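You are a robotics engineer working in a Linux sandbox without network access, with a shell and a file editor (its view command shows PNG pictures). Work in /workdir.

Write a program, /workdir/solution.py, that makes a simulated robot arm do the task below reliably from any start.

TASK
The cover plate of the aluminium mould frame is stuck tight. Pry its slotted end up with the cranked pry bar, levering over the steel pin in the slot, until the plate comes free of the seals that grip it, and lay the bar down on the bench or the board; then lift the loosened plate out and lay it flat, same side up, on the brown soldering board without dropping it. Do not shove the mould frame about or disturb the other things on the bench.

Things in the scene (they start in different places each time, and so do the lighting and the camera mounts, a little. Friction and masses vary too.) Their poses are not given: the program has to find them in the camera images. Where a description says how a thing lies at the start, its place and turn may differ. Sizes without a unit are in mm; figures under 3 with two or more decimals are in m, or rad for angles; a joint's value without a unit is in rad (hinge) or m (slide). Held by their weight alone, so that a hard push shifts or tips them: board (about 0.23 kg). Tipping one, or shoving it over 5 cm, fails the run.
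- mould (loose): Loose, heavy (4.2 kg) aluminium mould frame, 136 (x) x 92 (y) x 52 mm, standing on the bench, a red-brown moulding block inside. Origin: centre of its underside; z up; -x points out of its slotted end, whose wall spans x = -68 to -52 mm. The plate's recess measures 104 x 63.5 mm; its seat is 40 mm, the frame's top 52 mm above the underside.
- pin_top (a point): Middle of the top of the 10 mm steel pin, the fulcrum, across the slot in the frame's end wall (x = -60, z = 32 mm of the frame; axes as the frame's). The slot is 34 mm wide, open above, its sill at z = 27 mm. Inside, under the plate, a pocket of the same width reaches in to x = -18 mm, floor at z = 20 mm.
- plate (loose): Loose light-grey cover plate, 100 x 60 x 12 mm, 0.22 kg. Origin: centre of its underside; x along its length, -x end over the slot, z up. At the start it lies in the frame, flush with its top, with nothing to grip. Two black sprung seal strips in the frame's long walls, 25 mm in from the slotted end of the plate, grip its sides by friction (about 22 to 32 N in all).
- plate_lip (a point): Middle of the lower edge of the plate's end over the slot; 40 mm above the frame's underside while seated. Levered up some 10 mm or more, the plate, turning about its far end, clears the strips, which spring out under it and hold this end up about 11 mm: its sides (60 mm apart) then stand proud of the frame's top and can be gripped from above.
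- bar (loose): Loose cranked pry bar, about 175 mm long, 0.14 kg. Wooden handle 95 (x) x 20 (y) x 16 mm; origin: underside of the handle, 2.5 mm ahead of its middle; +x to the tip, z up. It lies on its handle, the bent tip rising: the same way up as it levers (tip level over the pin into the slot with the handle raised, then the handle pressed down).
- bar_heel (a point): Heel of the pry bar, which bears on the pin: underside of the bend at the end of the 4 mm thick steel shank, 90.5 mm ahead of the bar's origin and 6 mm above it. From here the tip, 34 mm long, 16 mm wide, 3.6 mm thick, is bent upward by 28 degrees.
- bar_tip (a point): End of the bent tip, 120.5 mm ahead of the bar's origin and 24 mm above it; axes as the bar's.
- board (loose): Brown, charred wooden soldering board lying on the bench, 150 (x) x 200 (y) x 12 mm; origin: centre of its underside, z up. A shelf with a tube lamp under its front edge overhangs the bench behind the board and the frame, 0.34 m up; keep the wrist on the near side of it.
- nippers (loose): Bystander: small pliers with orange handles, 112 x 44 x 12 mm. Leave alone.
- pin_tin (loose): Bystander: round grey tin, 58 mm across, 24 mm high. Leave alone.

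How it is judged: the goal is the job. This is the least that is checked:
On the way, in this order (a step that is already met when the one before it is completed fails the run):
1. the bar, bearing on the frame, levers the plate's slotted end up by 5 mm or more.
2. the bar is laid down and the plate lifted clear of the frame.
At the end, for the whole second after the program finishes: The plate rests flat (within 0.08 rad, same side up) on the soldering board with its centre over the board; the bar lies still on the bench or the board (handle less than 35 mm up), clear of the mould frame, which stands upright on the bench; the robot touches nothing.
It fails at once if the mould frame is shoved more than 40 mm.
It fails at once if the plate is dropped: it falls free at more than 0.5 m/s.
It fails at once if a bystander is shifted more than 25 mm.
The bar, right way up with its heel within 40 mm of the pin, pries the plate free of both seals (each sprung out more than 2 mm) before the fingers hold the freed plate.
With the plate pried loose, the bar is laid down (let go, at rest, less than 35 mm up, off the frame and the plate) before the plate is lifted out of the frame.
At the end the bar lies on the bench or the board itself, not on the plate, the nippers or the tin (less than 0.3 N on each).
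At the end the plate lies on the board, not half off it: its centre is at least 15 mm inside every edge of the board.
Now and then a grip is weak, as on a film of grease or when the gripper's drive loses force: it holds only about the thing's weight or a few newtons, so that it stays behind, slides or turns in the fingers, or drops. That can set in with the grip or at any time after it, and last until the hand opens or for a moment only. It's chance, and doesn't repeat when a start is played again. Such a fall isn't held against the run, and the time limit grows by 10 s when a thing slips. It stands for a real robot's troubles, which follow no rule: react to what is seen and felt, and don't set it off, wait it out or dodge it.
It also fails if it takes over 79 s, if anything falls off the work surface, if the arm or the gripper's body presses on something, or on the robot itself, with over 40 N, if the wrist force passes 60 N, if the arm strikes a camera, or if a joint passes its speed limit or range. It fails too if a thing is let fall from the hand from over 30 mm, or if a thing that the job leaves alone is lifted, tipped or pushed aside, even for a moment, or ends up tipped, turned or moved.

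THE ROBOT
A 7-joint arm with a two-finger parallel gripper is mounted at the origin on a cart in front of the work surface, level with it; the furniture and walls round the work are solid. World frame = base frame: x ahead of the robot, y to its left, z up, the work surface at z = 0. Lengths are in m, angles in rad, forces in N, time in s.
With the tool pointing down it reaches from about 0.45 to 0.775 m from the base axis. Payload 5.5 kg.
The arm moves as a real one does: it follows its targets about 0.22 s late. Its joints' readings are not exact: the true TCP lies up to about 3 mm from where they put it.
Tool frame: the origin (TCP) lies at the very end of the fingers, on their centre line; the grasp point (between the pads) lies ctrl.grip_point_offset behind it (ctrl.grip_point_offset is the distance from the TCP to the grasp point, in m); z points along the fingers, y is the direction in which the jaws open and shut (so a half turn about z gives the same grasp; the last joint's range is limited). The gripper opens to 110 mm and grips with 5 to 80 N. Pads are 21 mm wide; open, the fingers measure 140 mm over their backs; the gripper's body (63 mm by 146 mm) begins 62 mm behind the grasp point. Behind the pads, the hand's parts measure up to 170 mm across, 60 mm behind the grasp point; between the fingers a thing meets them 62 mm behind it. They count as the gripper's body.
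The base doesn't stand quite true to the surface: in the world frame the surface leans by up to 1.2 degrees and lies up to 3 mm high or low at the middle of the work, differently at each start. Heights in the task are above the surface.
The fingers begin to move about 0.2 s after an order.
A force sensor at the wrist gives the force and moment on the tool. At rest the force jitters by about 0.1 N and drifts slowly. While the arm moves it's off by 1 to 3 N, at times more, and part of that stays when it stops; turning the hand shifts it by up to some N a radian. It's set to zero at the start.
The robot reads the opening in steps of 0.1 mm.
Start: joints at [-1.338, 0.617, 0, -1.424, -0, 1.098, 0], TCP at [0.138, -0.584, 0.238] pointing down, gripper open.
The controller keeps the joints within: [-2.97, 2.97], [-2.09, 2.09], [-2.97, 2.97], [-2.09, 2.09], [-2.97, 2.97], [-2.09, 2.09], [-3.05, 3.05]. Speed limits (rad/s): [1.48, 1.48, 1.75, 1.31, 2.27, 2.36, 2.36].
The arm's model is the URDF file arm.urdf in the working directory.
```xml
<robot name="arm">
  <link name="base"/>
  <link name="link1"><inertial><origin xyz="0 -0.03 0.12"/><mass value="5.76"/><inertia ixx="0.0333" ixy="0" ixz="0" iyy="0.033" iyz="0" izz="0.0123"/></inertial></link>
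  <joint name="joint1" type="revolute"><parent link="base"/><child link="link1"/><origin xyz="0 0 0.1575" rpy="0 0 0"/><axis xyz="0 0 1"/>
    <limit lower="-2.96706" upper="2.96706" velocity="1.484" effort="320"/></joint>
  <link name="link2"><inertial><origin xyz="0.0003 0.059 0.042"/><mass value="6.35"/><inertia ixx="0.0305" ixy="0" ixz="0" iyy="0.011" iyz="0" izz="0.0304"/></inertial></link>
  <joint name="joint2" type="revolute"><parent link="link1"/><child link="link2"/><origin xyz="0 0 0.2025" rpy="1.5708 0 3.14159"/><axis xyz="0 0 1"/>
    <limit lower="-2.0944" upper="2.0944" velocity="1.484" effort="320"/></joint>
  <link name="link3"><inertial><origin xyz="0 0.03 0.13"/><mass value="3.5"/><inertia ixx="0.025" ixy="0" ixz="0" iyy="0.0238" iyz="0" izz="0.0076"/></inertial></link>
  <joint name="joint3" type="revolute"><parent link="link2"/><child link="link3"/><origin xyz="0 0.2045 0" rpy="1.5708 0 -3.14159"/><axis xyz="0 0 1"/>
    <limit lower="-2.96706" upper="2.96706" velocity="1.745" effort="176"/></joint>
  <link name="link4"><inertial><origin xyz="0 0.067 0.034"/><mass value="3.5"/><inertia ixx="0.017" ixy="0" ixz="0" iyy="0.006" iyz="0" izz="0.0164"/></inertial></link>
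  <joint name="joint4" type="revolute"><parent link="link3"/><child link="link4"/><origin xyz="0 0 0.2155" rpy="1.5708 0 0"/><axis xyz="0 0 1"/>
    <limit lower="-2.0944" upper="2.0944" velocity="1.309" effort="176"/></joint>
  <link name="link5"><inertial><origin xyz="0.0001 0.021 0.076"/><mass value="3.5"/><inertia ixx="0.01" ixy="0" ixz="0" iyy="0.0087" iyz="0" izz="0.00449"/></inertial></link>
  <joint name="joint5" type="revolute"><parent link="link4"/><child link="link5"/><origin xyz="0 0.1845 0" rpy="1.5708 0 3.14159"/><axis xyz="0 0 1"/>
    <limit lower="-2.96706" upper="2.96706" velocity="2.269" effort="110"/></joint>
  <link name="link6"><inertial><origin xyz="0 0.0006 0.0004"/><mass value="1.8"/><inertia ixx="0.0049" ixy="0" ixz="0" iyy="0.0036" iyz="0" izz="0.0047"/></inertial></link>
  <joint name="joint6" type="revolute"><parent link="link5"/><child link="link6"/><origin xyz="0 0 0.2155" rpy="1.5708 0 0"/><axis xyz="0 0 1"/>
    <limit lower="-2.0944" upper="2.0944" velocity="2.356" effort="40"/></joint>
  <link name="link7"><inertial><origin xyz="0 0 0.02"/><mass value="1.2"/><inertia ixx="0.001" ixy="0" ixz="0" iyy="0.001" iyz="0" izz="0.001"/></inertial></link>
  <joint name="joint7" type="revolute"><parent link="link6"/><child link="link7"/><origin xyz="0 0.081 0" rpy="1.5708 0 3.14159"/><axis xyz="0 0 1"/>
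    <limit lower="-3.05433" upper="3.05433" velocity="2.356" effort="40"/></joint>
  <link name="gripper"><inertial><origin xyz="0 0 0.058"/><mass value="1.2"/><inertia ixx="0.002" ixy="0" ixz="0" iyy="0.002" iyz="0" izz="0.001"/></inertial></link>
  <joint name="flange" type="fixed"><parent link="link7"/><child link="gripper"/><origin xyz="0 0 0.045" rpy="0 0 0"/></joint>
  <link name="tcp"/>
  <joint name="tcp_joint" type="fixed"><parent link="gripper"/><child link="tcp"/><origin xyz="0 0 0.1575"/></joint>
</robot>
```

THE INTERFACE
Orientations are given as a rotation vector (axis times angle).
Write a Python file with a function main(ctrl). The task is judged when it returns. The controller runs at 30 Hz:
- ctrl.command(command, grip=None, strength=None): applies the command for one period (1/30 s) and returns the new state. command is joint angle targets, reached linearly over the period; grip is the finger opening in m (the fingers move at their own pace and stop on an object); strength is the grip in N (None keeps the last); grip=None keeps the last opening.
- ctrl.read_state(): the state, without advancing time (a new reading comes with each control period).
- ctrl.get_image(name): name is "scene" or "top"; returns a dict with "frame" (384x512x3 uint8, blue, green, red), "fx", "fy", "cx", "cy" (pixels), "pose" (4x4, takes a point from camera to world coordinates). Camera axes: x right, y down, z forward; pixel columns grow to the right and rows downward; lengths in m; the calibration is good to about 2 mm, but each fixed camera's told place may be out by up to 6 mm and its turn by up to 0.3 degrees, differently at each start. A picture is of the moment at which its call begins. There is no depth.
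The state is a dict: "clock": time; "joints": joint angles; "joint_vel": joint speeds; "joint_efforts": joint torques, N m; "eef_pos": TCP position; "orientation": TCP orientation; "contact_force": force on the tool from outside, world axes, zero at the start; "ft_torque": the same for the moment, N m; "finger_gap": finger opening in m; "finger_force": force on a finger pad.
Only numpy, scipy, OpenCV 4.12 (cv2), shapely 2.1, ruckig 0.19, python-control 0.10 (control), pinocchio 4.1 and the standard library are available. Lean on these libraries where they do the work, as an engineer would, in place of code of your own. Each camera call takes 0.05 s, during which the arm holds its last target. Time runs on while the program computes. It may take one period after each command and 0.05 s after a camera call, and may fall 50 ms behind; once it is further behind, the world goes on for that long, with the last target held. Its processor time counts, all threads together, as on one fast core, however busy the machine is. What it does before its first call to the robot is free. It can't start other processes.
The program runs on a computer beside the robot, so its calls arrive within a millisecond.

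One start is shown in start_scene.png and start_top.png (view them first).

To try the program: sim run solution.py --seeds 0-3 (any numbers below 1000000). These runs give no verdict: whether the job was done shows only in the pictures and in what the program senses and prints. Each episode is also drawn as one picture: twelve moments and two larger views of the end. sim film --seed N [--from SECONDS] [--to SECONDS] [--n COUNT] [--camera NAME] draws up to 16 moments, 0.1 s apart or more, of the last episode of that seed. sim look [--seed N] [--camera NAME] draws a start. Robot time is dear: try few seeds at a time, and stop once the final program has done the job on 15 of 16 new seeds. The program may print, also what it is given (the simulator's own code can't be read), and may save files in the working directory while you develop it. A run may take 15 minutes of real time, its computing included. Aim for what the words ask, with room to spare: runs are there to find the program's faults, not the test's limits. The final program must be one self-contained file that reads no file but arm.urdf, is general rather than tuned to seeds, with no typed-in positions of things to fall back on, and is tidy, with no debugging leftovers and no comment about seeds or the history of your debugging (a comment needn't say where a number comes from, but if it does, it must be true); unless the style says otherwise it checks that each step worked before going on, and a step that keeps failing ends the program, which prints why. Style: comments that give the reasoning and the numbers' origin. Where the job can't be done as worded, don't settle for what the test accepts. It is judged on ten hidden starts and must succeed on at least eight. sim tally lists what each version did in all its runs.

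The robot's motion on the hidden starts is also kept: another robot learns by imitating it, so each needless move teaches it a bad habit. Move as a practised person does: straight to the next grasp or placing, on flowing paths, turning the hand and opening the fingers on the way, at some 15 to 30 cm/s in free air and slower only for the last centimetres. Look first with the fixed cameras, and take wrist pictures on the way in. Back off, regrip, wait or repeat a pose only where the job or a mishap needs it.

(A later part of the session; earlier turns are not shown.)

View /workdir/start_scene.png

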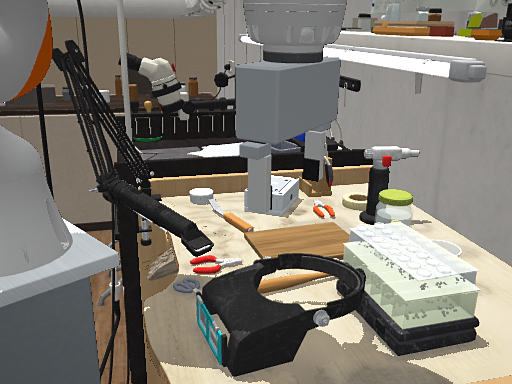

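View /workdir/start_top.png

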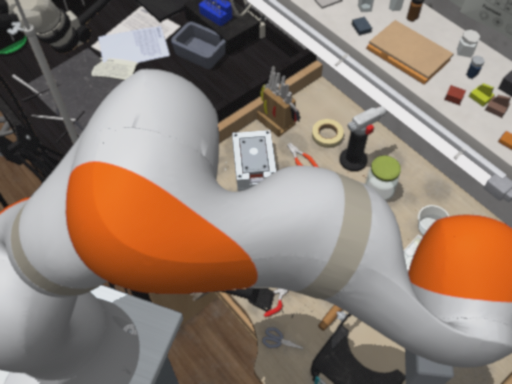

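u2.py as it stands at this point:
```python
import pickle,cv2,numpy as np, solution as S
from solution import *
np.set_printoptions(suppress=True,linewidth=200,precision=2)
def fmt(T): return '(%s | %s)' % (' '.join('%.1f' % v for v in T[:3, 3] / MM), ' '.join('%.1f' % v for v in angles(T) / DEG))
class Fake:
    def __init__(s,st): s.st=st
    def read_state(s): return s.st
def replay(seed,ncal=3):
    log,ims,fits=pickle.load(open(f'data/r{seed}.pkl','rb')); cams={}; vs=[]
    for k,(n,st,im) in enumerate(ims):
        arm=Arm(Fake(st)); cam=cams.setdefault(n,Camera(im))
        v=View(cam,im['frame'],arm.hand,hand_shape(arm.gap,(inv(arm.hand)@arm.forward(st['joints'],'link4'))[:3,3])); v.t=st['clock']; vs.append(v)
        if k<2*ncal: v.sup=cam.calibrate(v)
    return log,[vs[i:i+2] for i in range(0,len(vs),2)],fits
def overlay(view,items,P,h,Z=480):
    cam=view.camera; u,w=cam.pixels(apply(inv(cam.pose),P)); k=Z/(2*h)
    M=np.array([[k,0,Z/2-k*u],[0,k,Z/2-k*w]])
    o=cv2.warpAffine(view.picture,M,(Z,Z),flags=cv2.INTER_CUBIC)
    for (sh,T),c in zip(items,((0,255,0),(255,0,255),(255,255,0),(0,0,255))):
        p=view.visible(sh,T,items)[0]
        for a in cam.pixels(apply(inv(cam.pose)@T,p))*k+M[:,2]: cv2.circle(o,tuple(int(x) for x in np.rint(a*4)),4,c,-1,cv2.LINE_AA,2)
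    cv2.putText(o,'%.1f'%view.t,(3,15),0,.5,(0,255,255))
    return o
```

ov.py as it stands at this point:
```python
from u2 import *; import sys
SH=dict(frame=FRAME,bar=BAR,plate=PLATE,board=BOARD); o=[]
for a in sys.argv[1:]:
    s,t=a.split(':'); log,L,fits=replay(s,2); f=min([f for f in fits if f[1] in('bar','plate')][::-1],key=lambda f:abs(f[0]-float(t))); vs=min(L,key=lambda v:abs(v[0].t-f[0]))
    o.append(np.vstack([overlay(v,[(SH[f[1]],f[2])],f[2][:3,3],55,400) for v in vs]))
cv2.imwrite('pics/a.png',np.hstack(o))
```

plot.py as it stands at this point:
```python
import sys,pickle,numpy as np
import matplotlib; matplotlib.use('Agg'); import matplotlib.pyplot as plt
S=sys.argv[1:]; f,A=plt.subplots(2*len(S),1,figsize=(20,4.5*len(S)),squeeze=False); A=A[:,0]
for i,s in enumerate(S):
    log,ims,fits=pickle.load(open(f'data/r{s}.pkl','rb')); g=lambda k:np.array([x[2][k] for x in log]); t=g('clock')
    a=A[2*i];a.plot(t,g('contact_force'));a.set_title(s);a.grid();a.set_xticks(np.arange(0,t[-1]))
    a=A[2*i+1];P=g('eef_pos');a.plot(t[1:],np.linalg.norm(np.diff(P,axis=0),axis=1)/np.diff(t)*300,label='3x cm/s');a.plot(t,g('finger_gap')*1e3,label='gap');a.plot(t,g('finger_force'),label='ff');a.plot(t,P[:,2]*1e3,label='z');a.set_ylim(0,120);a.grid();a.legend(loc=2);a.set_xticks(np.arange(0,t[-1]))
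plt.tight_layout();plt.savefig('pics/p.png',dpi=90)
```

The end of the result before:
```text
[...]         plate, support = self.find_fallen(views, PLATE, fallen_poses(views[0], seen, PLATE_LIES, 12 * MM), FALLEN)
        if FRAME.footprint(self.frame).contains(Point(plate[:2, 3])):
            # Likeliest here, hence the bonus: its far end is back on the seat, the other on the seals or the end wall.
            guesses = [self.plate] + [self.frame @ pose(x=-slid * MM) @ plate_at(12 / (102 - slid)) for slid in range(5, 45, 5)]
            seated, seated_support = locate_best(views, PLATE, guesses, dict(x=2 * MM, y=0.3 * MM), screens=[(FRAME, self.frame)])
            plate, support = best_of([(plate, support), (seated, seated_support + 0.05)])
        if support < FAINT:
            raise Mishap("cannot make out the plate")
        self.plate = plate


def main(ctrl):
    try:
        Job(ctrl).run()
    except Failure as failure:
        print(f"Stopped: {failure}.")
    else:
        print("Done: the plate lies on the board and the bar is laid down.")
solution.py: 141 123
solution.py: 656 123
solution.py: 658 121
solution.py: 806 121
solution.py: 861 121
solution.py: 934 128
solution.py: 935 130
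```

```bash
cd /workdir; for i in $(seq 200 247); do sim look --seed $i >/dev/null; done; python3 - <<'E'
import cv2,numpy as np
o=[]
for i in range(200,248):
    a=cv2.resize(cv2.imread(f'pics/look_{i}.png')[160:285,140:380],None,fx=1.35,fy=1.35); cv2.putText(a,str(i),(2,14),0,.5,(0,255,255)); o.append(a)
cv2.imwrite('pics/a.png',np.vstack([np.hstack(o[i:i+6]) for i in range(0,48,6)]))
from u2 import *
import matplotlib; matplotlib.use('Agg'); import matplotlib.pyplot as plt
plt.figure(figsize=(12,5))
for s in range(10,18):
    log,L,fits=replay(s,0); fr=[f[2] for f in fits if f[1]=='frame'][1]; held=inv(L[1][1].hand)@[f[2] for f in fits if f[1]=='bar'][1]; arm=Arm(Fake(log[0][2]))
    D=np.array([(angles(inv(fr)@arm.forward(st['joints'])@held)[1]/DEG,st['contact_force'][2]) for q,g,st in log if L[1][0].t+.8<st['clock']<L[2][0].t]); plt.plot(*D.T)
plt.grid();plt.savefig('pics/p.png')
E
wc -l solution.py; sed -n '1,/^# -* the arm/p' solution.py | grep -n "^def \|^class \|^# --"
```

View /workdir/pics/a.png

View /workdir/pics/p.png

```text
948 solution.py
23:class Failure(Exception):
27:class Mishap(Exception):
31:# ---------------------------------------------------------------- geometry
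33:def pose(x=0.0, y=0.0, z=0.0, yaw=0.0, pitch=0.0, roll=0.0):
41:def angles(T):
46:def apply(T, points):
50:def raised(T, height):
54:def difference(A, B):
59:def tilt(T):
66:# ---------------------------------------------------------------- wire models
70:def box(xs, ys, zs):
74:def box_edges(corners):
78:def chain(points):
82:def circle(x, y, z, radius):
86:class Shape:
130:def hand_shape(gap, elbow):
144:def frame_shape():
154:def plate_shape():
160:def bar_shape():
171:def board_shape():
179:# ---------------------------------------------------------------- fitting models to edges
181:class Camera:
210:class View:
260:def fit_edges(terms, sigma, reaches, start=None):
293:def locate(views, shape, guess, spread, reaches=WIDE, screens=(), pivot=pose()):
304:def best_of(scored):
308:def locate_best(views, shape, guesses, spread, possible=lambda T: True, **options):
320:# ---------------------------------------------------------------- finding things by colour
335:def colour_maps(view, height):
353:def search(view, height, patches, yaws=range(0, 360, 6)):
378:def fallen_poses(view, seen, lies, depth):
386:# ---------------------------------------------------------------- the arm
[ WARN:0@0.007] global loadsave.cpp:275 findDecoder imread_('pics/look_200.png'): can't open/read file: check file path/integrity
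Traceback (most recent call last):
  File "<stdin>", line 4, in <module>
TypeError: 'NoneType' object is not subscriptable
```

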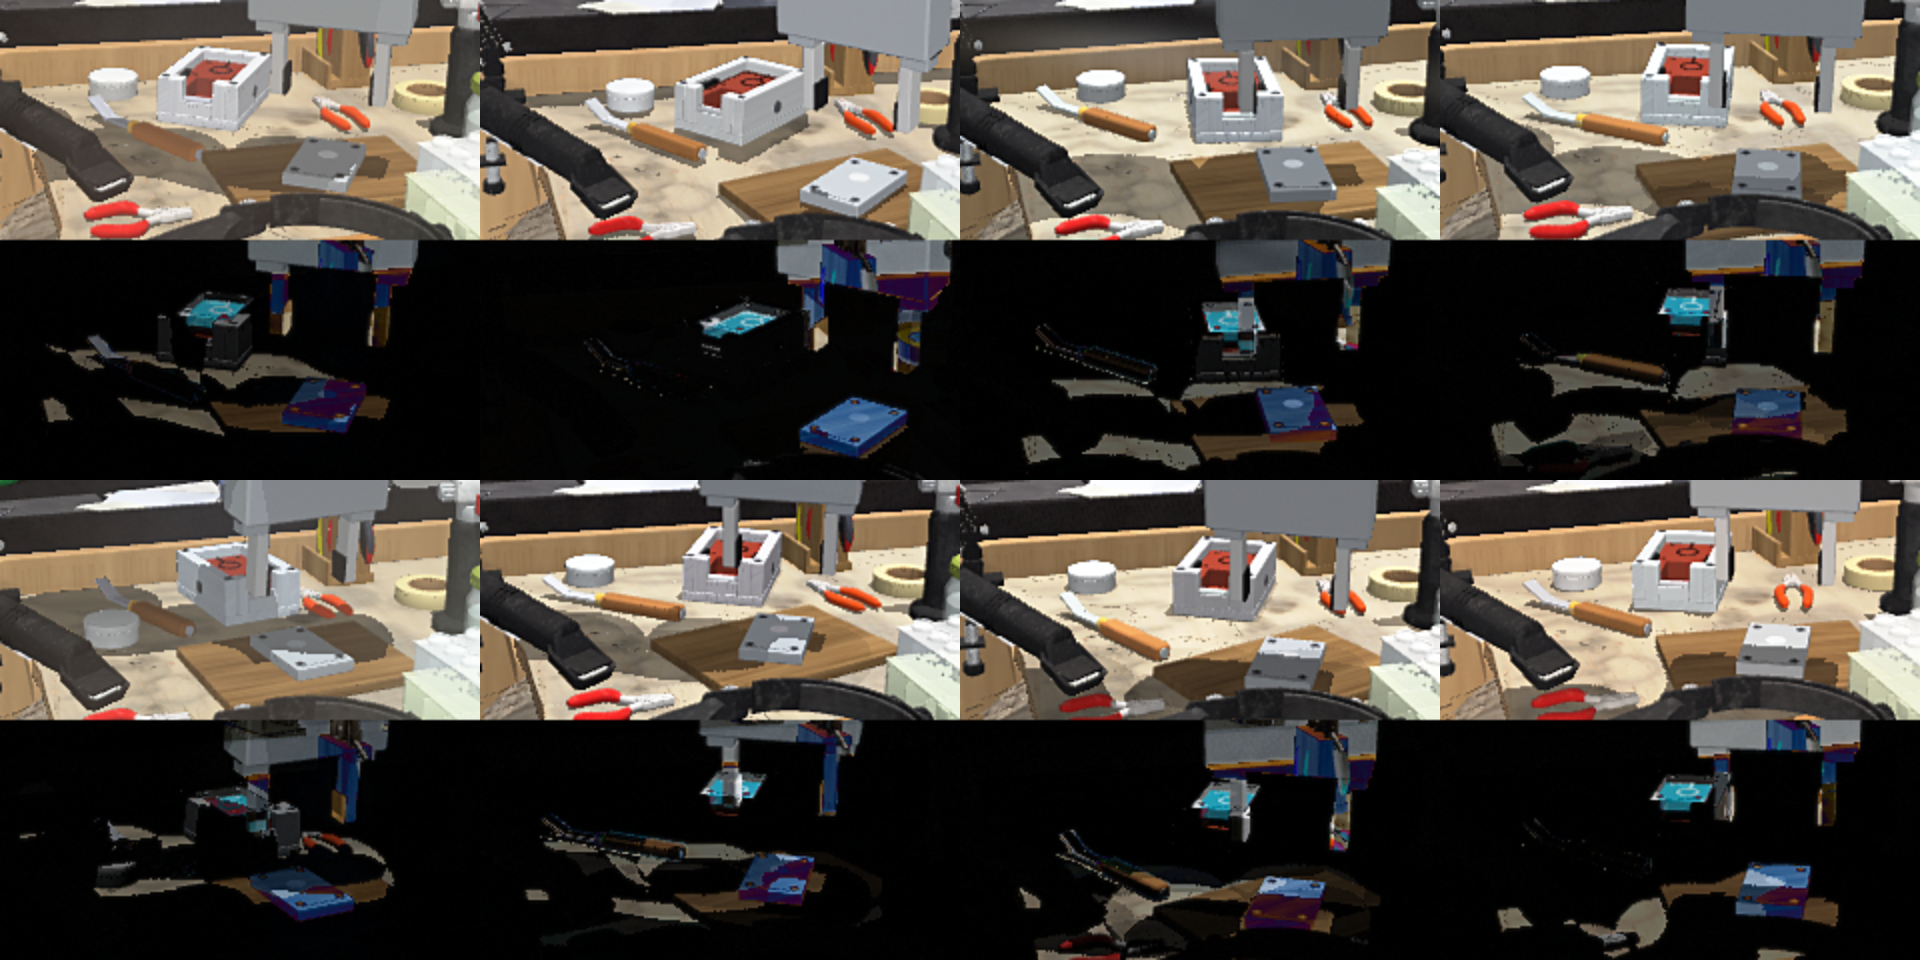

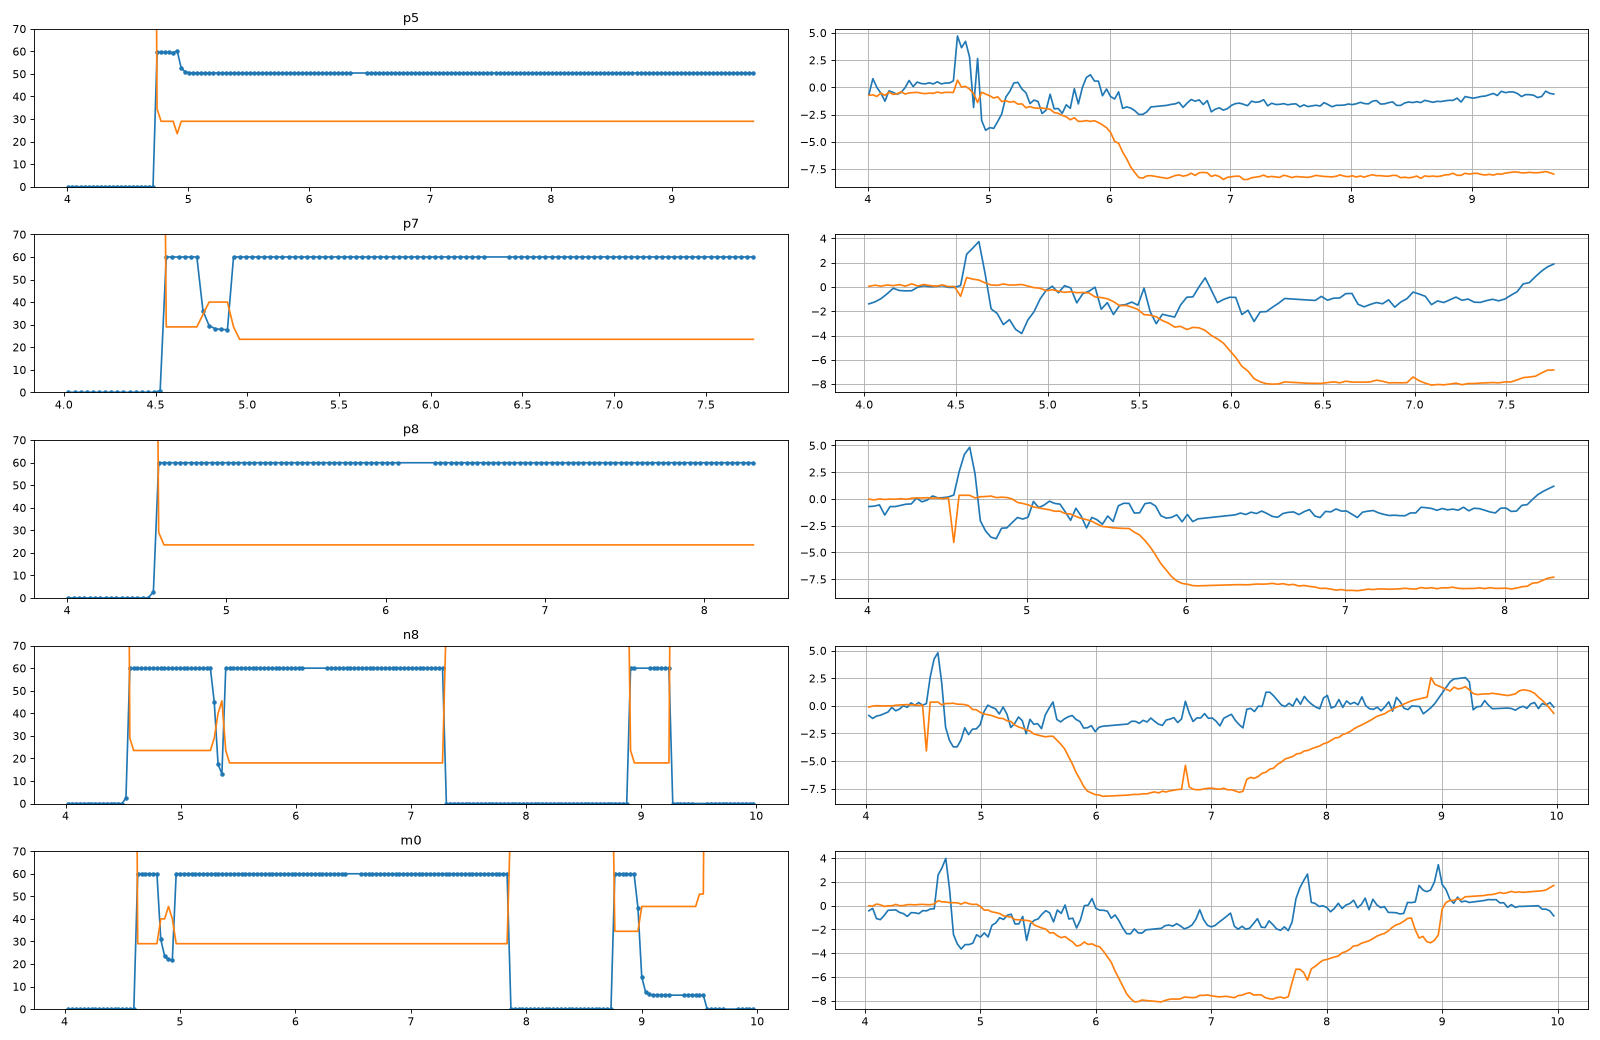

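```bash
cd /workdir; ls pics/look_* | wc -l; python3 - <<'E'
import cv2,numpy as np,glob,os
o=[]
for i,f in enumerate(sorted(glob.glob('pics/look_*'),key=os.path.getmtime)[-48:]):
    a=cv2.resize(cv2.imread(f)[160:285,140:380],None,fx=1.35,fy=1.35); cv2.putText(a,str(200+i),(2,14),0,.5,(0,255,255)); o.append(a)
cv2.imwrite('pics/a.png',np.vstack([np.hstack(o[i:i+6]) for i in range(0,48,6)]))
from u2 import *
import matplotlib; matplotlib.use('Agg'); import matplotlib.pyplot as plt
plt.figure(figsize=(12,5))
for s in range(10,18):
    log,L,fits=replay(s,0); fr=[f[2] for f in fits if f[1]=='frame'][1]; held=inv(L[1][1].hand)@[f[2] for f in fits if f[1]=='bar'][1]; arm=Arm(Fake(log[0][2]))
    D=np.array([(angles(inv(fr)@arm.forward(st['joints'])@held)[1]/DEG,st['contact_force'][2]) for q,g,st in log if L[1][0].t+.8<st['clock']<L[2][0].t]); plt.plot(*D.T)
plt.grid();plt.savefig('pics/p.png')
E
```

View /workdir/pics/a.png

View /workdir/pics/p.png

```text
51
```

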